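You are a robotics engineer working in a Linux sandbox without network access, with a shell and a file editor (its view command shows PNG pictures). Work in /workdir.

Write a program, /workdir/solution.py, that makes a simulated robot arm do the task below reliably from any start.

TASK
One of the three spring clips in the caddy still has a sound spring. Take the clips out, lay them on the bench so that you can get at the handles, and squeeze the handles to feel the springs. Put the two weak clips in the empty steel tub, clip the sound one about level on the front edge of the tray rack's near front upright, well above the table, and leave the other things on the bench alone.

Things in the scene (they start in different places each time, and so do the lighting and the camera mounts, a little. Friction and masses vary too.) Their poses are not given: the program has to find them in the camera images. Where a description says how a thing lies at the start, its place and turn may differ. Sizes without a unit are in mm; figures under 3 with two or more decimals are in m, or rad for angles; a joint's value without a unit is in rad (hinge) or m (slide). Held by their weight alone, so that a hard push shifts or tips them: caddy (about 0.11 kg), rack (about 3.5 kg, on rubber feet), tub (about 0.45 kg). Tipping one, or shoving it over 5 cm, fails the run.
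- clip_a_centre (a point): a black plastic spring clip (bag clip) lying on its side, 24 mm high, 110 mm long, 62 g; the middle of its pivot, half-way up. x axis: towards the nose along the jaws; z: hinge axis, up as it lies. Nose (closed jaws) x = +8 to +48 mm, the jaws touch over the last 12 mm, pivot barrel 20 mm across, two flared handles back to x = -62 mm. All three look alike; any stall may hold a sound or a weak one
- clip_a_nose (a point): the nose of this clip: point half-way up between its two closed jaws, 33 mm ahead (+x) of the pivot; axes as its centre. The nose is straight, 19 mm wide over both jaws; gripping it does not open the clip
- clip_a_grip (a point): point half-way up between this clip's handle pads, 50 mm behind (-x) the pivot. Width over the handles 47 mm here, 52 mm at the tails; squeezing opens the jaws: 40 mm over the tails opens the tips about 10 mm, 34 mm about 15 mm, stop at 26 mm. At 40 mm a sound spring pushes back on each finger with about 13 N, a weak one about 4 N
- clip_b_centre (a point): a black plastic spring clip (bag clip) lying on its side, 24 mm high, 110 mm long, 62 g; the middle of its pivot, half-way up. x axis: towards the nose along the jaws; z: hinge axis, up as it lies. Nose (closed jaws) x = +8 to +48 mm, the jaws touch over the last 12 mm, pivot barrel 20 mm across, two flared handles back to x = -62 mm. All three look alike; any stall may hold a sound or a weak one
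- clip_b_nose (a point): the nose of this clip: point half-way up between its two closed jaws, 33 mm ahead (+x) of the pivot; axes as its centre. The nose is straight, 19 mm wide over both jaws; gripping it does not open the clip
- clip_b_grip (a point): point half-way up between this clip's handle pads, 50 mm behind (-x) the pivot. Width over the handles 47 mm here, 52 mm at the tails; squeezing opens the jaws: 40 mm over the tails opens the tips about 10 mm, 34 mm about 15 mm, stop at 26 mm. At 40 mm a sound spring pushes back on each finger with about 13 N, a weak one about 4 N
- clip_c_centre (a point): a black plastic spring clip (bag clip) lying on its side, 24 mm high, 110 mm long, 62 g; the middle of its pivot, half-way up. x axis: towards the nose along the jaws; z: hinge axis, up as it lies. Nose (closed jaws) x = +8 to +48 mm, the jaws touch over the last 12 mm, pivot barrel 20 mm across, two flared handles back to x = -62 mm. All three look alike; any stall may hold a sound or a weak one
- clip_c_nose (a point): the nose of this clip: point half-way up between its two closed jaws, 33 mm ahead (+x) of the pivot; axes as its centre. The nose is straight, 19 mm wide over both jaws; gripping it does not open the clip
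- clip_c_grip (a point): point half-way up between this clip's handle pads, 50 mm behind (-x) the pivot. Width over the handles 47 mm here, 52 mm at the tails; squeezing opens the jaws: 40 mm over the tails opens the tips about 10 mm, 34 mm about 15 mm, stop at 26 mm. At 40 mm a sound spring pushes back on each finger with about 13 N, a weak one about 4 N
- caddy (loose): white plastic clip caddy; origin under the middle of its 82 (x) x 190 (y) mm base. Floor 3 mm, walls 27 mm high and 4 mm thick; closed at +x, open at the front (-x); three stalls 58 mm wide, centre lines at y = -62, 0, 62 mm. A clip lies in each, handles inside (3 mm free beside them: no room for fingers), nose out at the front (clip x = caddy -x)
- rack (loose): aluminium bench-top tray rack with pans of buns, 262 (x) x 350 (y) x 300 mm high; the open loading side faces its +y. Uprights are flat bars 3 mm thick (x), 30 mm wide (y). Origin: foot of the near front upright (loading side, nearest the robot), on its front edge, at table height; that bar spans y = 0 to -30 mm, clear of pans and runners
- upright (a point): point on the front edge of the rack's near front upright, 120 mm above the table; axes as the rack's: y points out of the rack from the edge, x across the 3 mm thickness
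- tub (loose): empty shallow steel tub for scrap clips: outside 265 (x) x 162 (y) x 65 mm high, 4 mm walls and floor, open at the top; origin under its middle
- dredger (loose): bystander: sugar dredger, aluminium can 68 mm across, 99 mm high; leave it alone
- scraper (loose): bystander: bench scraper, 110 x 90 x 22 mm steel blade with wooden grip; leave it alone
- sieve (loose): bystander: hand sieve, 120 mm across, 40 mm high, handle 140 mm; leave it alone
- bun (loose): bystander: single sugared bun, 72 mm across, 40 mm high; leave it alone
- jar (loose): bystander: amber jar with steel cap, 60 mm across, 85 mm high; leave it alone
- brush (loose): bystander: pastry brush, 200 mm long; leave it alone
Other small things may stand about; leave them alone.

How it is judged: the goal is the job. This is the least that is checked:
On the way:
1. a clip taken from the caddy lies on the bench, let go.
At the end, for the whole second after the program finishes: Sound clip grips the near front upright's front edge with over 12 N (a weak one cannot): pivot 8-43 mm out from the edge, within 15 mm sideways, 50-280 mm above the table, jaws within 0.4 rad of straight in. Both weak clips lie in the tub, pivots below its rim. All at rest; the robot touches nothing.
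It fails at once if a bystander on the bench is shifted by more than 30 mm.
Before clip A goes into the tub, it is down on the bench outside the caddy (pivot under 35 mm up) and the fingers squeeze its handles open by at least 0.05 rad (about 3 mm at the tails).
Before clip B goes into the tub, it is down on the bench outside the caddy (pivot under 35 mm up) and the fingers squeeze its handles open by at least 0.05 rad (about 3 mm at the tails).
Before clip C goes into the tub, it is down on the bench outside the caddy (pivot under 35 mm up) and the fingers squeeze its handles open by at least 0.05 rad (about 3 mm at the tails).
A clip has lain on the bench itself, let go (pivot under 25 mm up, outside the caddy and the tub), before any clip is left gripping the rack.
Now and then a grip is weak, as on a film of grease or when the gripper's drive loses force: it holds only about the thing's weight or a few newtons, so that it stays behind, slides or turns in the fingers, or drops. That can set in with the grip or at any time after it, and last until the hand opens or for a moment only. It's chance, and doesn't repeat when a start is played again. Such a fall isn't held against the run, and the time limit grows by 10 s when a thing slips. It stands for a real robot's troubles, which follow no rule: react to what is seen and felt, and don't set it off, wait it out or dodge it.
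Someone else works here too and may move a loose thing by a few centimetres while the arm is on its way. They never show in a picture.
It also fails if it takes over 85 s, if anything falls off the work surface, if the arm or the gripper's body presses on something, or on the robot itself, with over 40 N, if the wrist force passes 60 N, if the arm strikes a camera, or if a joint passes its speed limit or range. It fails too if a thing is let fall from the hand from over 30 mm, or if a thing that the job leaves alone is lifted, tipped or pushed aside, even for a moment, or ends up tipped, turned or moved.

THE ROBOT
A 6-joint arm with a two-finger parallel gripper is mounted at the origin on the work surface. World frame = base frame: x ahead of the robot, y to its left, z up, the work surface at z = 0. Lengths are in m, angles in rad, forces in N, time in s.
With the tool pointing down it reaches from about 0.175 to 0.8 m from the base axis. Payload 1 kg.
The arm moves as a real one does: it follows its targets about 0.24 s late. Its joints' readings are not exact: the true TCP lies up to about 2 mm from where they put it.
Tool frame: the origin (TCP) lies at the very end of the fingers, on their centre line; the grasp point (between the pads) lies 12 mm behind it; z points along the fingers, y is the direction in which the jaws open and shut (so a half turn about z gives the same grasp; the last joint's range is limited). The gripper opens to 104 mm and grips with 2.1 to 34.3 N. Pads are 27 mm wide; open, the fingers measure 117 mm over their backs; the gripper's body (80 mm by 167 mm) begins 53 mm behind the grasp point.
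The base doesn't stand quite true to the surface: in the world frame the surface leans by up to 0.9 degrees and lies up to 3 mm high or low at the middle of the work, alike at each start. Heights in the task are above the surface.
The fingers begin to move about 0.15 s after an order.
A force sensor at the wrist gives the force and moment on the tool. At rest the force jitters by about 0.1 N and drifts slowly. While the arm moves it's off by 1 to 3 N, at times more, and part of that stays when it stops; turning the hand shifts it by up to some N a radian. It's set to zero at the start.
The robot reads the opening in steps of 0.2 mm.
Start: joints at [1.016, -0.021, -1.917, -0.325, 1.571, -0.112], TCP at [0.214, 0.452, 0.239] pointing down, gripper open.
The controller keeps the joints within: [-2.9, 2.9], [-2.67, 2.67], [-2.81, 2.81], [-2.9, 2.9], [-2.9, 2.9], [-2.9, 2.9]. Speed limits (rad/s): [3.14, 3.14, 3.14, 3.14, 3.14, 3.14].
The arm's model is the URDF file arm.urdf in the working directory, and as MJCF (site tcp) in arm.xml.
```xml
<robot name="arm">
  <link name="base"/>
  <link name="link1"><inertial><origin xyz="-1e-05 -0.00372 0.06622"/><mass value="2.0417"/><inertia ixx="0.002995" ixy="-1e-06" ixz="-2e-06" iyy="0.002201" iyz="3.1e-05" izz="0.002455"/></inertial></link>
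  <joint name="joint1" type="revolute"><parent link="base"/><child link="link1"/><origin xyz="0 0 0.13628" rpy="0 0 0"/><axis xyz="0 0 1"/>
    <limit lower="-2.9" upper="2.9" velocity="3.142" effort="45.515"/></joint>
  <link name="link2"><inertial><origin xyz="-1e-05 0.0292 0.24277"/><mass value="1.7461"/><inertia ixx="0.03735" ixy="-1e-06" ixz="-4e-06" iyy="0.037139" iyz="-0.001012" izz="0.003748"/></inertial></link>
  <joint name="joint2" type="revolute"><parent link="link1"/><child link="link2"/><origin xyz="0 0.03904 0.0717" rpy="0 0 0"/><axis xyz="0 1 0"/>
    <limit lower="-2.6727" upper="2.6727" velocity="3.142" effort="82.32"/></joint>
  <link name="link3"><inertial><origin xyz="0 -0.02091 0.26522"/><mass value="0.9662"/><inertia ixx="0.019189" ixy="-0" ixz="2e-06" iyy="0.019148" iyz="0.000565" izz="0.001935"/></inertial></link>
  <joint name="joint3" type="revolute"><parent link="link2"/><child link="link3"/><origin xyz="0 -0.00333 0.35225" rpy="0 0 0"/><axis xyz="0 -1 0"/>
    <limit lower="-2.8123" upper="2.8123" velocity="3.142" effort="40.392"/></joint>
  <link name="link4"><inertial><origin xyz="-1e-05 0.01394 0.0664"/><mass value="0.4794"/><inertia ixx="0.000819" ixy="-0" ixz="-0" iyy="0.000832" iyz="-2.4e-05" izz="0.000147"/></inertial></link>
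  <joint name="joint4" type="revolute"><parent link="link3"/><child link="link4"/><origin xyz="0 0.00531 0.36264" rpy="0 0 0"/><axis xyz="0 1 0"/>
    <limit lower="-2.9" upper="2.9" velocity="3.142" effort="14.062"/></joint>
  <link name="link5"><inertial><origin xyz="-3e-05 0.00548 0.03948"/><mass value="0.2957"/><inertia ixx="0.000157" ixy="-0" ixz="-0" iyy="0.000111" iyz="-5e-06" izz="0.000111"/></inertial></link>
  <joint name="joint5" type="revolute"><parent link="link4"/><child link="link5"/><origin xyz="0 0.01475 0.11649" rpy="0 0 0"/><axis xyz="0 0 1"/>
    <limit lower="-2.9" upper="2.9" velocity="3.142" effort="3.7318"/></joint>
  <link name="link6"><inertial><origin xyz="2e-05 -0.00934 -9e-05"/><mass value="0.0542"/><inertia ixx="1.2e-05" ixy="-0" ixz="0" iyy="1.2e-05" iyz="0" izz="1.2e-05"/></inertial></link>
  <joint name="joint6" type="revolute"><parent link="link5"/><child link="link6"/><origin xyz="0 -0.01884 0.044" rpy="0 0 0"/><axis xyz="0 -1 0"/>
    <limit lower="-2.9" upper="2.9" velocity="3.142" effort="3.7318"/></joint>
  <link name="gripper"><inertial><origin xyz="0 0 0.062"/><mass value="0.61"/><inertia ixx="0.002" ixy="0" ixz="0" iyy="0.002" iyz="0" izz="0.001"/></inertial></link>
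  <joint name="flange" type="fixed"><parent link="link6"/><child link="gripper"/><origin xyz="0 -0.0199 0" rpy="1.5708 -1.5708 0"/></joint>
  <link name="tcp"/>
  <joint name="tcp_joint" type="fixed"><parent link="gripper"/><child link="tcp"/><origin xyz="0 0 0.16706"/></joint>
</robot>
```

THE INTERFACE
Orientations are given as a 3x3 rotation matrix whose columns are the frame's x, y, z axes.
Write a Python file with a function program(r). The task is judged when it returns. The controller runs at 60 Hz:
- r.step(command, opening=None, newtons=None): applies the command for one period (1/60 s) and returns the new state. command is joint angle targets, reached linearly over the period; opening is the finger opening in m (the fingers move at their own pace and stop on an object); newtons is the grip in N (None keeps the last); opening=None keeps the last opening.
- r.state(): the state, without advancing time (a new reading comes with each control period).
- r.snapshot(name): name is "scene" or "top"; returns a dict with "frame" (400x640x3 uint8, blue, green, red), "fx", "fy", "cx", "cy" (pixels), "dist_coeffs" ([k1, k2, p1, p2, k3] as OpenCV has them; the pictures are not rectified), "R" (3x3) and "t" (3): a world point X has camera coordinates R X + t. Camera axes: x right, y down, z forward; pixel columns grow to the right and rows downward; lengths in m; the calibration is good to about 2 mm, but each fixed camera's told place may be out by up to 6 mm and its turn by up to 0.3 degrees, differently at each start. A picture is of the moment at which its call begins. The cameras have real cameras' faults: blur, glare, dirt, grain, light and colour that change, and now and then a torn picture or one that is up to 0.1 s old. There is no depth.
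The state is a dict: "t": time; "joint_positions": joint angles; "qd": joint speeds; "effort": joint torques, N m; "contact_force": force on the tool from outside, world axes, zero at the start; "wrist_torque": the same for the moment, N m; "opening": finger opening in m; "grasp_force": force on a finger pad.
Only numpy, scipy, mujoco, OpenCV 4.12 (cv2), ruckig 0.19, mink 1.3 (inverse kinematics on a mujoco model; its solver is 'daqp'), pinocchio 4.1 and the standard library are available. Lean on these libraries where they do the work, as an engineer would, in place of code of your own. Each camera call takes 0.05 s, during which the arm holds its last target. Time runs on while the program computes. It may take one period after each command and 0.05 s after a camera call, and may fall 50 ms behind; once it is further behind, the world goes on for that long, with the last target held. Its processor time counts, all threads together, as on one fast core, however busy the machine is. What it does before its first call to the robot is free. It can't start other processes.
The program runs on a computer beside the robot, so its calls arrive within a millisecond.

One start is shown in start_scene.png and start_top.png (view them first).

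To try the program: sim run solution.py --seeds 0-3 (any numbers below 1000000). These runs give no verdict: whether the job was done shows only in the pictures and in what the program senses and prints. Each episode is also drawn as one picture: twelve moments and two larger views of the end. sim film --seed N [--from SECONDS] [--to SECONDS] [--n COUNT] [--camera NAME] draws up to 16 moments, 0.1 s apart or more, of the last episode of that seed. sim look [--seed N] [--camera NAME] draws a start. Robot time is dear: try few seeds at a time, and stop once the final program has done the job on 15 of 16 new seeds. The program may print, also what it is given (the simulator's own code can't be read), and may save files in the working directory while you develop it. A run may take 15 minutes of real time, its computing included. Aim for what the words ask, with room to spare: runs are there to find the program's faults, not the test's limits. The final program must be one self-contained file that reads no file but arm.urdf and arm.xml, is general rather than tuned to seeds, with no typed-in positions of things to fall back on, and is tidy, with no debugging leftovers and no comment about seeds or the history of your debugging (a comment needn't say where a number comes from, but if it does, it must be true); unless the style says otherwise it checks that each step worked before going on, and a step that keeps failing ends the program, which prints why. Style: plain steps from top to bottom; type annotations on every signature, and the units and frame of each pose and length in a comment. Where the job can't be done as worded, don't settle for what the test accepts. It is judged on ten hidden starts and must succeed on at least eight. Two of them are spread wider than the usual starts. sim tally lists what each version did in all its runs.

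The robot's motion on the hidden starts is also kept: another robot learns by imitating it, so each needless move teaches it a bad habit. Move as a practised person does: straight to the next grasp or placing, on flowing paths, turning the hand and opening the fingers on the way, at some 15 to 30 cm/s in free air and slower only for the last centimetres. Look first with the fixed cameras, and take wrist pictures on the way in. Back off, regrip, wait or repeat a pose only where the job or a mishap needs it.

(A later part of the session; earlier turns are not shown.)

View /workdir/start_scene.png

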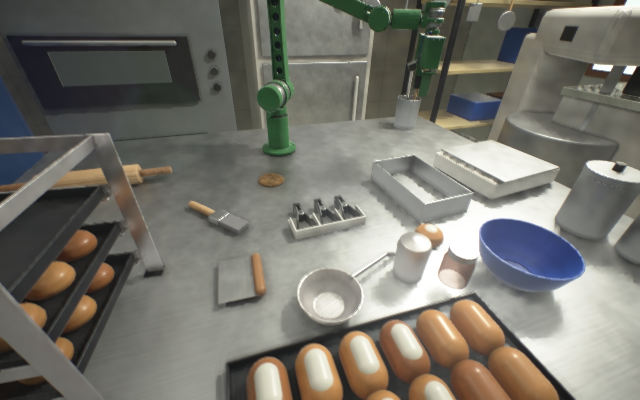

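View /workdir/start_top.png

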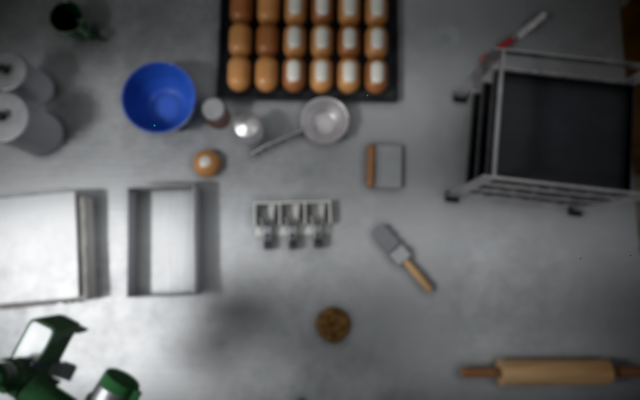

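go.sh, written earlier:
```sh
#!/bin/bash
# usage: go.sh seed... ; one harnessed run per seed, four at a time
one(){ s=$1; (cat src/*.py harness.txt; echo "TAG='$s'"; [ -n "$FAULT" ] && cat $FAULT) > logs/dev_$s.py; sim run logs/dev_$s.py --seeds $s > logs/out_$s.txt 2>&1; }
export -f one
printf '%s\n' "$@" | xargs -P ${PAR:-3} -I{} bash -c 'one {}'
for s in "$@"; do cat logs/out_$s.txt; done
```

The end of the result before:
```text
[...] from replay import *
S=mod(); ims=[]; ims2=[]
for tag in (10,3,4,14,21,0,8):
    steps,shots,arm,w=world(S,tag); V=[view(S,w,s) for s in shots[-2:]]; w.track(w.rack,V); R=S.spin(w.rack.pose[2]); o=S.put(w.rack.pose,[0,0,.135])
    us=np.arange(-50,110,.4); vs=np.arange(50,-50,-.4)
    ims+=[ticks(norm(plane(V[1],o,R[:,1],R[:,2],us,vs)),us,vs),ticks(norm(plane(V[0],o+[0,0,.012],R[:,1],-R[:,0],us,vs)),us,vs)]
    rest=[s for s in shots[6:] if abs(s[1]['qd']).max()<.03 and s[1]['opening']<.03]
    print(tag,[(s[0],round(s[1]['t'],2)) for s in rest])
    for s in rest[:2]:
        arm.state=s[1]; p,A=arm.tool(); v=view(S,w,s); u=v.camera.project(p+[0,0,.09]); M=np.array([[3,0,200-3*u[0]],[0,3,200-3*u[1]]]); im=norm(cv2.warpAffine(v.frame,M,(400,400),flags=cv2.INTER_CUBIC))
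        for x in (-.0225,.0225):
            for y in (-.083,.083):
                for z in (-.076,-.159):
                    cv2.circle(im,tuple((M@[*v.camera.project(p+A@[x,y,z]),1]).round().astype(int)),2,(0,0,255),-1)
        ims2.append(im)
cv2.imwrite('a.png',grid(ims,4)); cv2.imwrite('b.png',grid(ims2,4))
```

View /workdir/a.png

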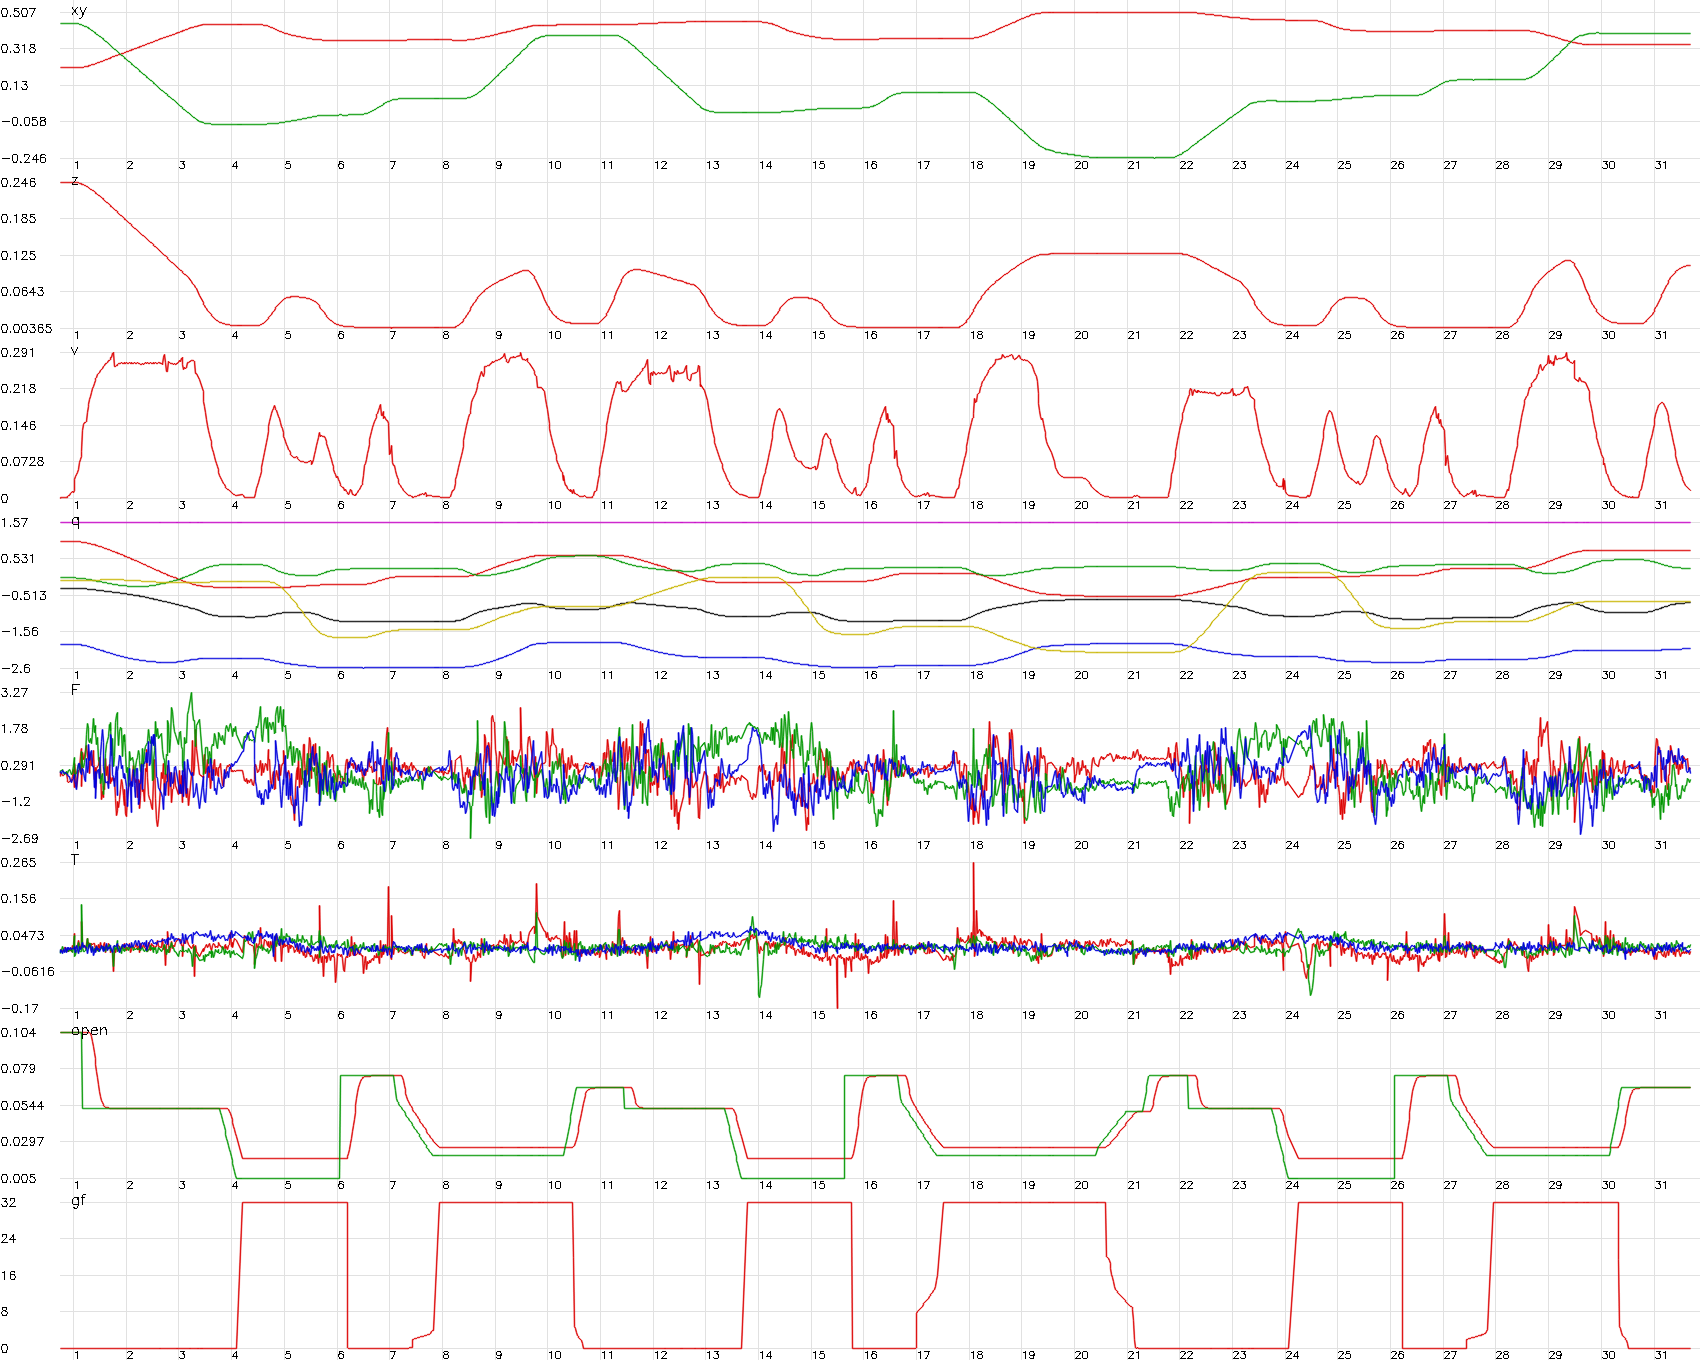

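```bash
cd /workdir && echo "FAULTS={1:(0.0,'drop',9),3:(1.0,'drop',9),5:(0.9,'drop',9)}" > faults/6
echo "FAULTS={1:(0.2,'weak',9),3:(0.5,'weak',9),5:(0.9,'weak',9)}" > faults/7
echo "FAULTS={1:(0.,'grease',9),2:(0.3,'grease',9),4:(1.0,'grease',9),6:(0.0,'grease',9)}" > faults/9
echo "FAULTS={2:(0.75,'slide',9)}" > faults/11
FAULT=1 PAR=4 ./go.sh 6 7 9 11 | grep -v -e calib -e 'spot [ctr]' -e 'search tub'
```

```text
seed 6: stopped at 54.18 s: the program stopped with an error, or used up its computing time (54.18 s, 1.52 s of it while the program computed)
  peaks (forces smoothed over 0.04 s; joint_speed as a share of its limit): {'wrist_N': 5.64, 'joint_speed': 0.67}
  printed:
    Traceback (most recent call last):
      File "/workdir/logs/dev_6.py", line 1324, in program
        pickle.dump((p.steps,p.shots),open('logs/last_%s.pkl'%TAG,'wb'))
        ~~~~~~~~~~~^^^^^^^^^^^^^^^^^^^^^^^^^^^^^^^^^^^^^^^^^^^^^^^^^^^^^
    OSError: [Errno 27] File too large
    survey 0.7 [([0.61, -0.015, -0.054], [0.73, 0.52]), ([0.361, 0.308, 0.105], [0.32, 0.57]), ([0.514, -0.319, 0.03], [0.68, 0.4])]
    t=4.35 nose pitch 0 along 0.0336 w 0.0184
      spot [ 0.44  -0.004 -1.622] 0.03
       ### fault (0.0, 'drop', 9) at 4.35
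    Trouble with the right clip: the grip went weak.
      t=4.53 [-0.2 -0.2  0.3] 0.02162 0.0
      find [(0.79, 'stall', [0.58, -0.076, 3.09]), (0.72, 'stall', [0.577, -0.075, 3.09]), (0.68, 'stall', [0.574, -0.075, 3.09]), (0.61, 'stall', [0.571, -0.075, 3.09])]
    t=7.42 found stall [ 0.58  -0.076  3.09 ]
    t=10.42 nose pitch 0 along 0.0333 w 0.0184
      spot [ 0.44  -0.004 -1.622] 0.03
    The right clip pushes back with 2.6 N: weak.
    t=14.12 squeezed rest 0.0513 along -0.0540 w 0.0255
       ### fault (1.0, 'drop', 9) at 15.12
    Trouble with the right clip: the grip went weak.
      t=15.30 [ 0.2  0.5 -0.6] 0.02875 4.22289066016674
      find [(0.61, 'heap', [0.443, 0.166, -1.365]), (0.59, 'heap', [0.453, 0.165, -1.899]), (0.58, 'edge', [0.445, 0.165, -1.514]), (0.51, 'heap', [0.452, 0.18, 1.401])]
    t=17.73 found heap [ 0.443  0.166 -1.365]
    t=20.63 nose pitch 0 along 0.0330 w 0.0182
      spot [ 0.432  0.076 -1.362] 0.03
    t=23.83 squeezed rest 0.0501 along -0.0540 w 0.0262
       ### fault (0.9, 'drop', 9) at 24.73
    Trouble with the right clip: the grip went weak.
      t=24.92 [1.4 0.3 0.2] 0.02944 3.9788588136434555
      find [(0.63, 'heap', [0.427, 0.159, -1.442]), (0.59, 'heap', [0.445, 0.156, -1.91]), (0.52, 'heap', [0.441, 0.168, 1.432]), (0.51, 'edge', [0.438, 0.14, -1.509])]
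    t=27.38 found bench [ 0.427  0.159 -1.442]
      t=27.38 route 0.05 0 0 room 0.015
    t=30.88 squeezed rest 0.0513 along -0.0540 w 0.0258
      t=30.88 route 0.05 0 0 room 0.018
    t=33.24 tub
    t=36.42 nose pitch 0 along 0.0338 w 0.0186
      spot [ 0.44   0.052 -1.622] 0.03
    The middle clip pushes back with 10.7 N: sound.
    t=40.12 squeezed rest 0.0513 along -0.0540 w 0.0258
    t=42.92 rack
      jaws 0.0501 0.2
      t=46.61 search caddy [ 1.8 -0.8 21.7] q 0.35->0.37/0.59
    t=46.69 nose pitch 0 along 0.0336 w 0.0184
      spot [ 0.44   0.06  -1.622] 0.034
    The left clip pushes back with 2.6 N: weak.
    t=50.39 squeezed rest 0.0513 along -0.0540 w 0.0253
    t=52.88 tub
    Done: the sound clip is on the upright and the weak ones are in the tub.
seed 6 drawn, picture: /workdir/pics/film_50_6.png
1 run
seed 7: ran (28.06 s, 1.91 s of it while the program computed)
  peaks (forces smoothed over 0.04 s; joint_speed as a share of its limit): {'wrist_N': 26.26, 'joint_speed': 0.63}
  printed:
    survey 0.7167 [([0.532, 0.044, -0.106], [0.75, 0.65]), ([0.39, 0.324, -0.117], [0.14, 0.65]), ([0.504, -0.356, 0.067], [0.64, 0.46])]
      t=3.98 track tub [ 0.4 -2.2 -1.2] q 0.43/0.40
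    t=4.07 nose pitch 0 along 0.0345 w 0.0184
      spot [ 0.376  0.06  -1.622] 0.03
       ### fault (0.2, 'weak', 9) at 4.25
    Trouble with the right clip: the grip went weak.
      t=4.28 [ 0.2 -0.   0.5] 0.018860000000000002 2.119220718741417
    t=5.83 nose pitch 0 along 0.0346 w 0.0184
      spot [ 0.376  0.06  -1.622] 0.03
    The right clip pushes back with 10.7 N: sound.
    t=9.53 squeezed rest 0.0513 along -0.0540 w 0.0260
       ### fault (0.5, 'weak', 9) at 10.03
    Trouble with the right clip: it slipped in the fingers.
      t=10.05 [-0.2  0.9 -1.1] 0.05681 1.901273318217136
      find [(0.68, 'edge', [0.391, 0.071, -2.206]), (0.63, 'heap', [0.381, 0.078, -1.918]), (0.63, 'edge', [0.389, 0.07, -2.37]), (0.63, 'heap', [0.403, 0.083, 1.079])]
    t=12.48 found edge [ 0.391  0.071 -2.206]
    Trouble with the right clip: the hand met something.
      t=14.64 [-4.9 -1.3  9. ] 0.05198 20.124239288270473
      find [(0.69, 'edge', [0.394, 0.07, -2.196]), (0.67, 'edge', [0.39, 0.068, -2.313]), (0.66, 'heap', [0.386, 0.075, -1.869]), (0.61, 'heap', [0.408, 0.081, 1.098])]
    t=17.09 found edge [ 0.394  0.07  -2.196]
    Trouble with the right clip: the hand met something.
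      t=19.10 [-3.6 -1.8 13.9] 0.05198 9.252715102510427
      find [(0.67, 'edge', [0.4, 0.069, -2.208]), (0.65, 'heap', [0.388, 0.076, -1.942]), (0.65, 'edge', [0.397, 0.068, -2.351]), (0.62, 'heap', [0.413, 0.08, 1.073])]
    t=21.57 found edge [ 0.4    0.069 -2.208]
    Trouble with the right clip: the hand met something.
      t=23.66 [-3.9 -2.1 14.7] 0.05198 9.60584097309038
      find [(0.68, 'edge', [0.405, 0.069, -2.239]), (0.67, 'edge', [0.405, 0.071, -2.32]), (0.62, 'heap', [0.393, 0.076, -1.95]), (0.62, 'heap', [0.418, 0.079, 1.08])]
    t=26.14 found edge [ 0.405  0.069 -2.239]
    Stopped: the right clip keeps slipping.
seed 7 drawn, picture: /workdir/pics/film_51_7.png
1 run
seed 9: ran (35.62 s, 0.3 s of it while the program computed)
  peaks (forces smoothed over 0.04 s; joint_speed as a share of its limit): {'wrist_N': 2.24, 'joint_speed': 0.68}; upsets: ['rack was moved 22 mm at 30.0 s']
  printed:
    survey 0.6417 [([0.579, 0.145, -0.141], [0.64, 0.78]), ([0.408, 0.363, 0.108], [0.42, 0.7]), ([0.42, -0.366, -0.003], [0.61, 0.35])]
      t=3.73 track tub [-0.1 -4.2 -3. ] q 0.52/0.56
    t=3.87 nose pitch 0 along 0.0334 w 0.0184
      spot [ 0.4    0.108 -1.622] 0.03
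       ### fault (0.0, 'grease', 9) at 3.87
    The right clip pushes back with 2.6 N: weak.
    t=7.60 squeezed rest 0.0513 along -0.0540 w 0.0255
       ### fault (0.3, 'grease', 9) at 7.9
    t=9.98 tub
    t=12.92 nose pitch 0 along 0.0333 w 0.0184
      spot [ 0.4    0.108 -1.622] 0.03
    The middle clip pushes back with 2.6 N: weak.
    t=16.70 squeezed rest 0.0513 along -0.0540 w 0.0255
       ### fault (1.0, 'grease', 9) at 17.7
    t=19.12 tub
      t=19.12 route 0.02 0 0 room 0.026
    t=21.93 nose pitch 0 along 0.0332 w 0.0184
      spot [ 0.4    0.116 -1.622] 0.028
    The left clip pushes back with 10.7 N: sound.
    t=25.82 squeezed rest 0.0513 along -0.0540 w 0.0260
       ### fault (0.0, 'grease', 9) at 25.82
    Trouble with the left clip: it slipped in the fingers.
      t=25.83 [-0.2 -0.2  0. ] 0.05037 32.0
    t=27.92 squeezed rest 0.0501 along -0.0540 w 0.0265
      t=30.25 search rack [-19.  -11.3   1.5] q 0.10->0.45/0.49
      t=30.25 track rack [-19.  -11.3   1.5] q 0.45/0.49
      t=30.82 suspect rack [ 0.1 -0.2  1.4] q 0.39/0.38
    t=32.13 rack
      jaws 0.0488 0.0
    Done: the sound clip is on the upright and the weak ones are in the tub.
seed 9 drawn, picture: /workdir/pics/film_52_9.png
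1 run
seed 11: ran (41.12 s, 0.73 s of it while the program computed)
  peaks (forces smoothed over 0.04 s; joint_speed as a share of its limit): {'wrist_N': 5.68, 'joint_speed': 0.68}
  printed:
    survey 0.825 [([0.497, -0.043, -0.518], [0.74, 0.8]), ([0.382, 0.359, 0.034], [0.35, 0.59]), ([0.458, -0.342, -0.072], [0.59, 0.4])]
    t=4.33 nose pitch 0 along 0.0335 w 0.0184
      spot [ 0.352  0.02  -1.882] 0.031
    The right clip pushes back with 2.6 N: weak.
    t=8.09 squeezed rest 0.0513 along -0.0540 w 0.0255
       ### fault (0.75, 'slide', 9) at 8.84
    Trouble with the right clip: it slipped in the fingers.
      t=8.88 [ 0.7 -0.6  1.5] 0.0437 1.6340529998706188
      spot [ 0.344  0.06  -1.882] 0.051
      find [(0.68, 'heap', [0.357, 0.073, -1.874]), (0.63, 'edge', [0.365, 0.069, -2.207]), (0.55, 'edge', [0.363, 0.064, -2.336]), (0.54, 'heap', [0.348, 0.047, -1.886])]
    t=12.39 found bench [ 0.357  0.073 -1.874]
    t=15.22 squeezed rest 0.0511 along -0.0540 w 0.0258
    t=17.75 tub
    t=21.15 nose pitch 0 along 0.0331 w 0.0184
      spot [ 0.384  0.076 -1.882] 0.031
    The middle clip pushes back with 2.6 N: weak.
    t=24.92 squeezed rest 0.0513 along -0.0540 w 0.0258
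    t=27.45 tub
    t=30.67 nose pitch 0 along 0.0331 w 0.0184
      spot [ 0.424  0.108 -1.622] 0.031
    The left clip pushes back with 10.7 N: sound.
    t=34.53 squeezed rest 0.0513 along -0.0540 w 0.0260
    t=37.58 rack
      jaws 0.0501 0.0
    Done: the sound clip is on the upright and the weak ones are in the tub.
seed 11 drawn, picture: /workdir/pics/film_49_11.png
1 run
```

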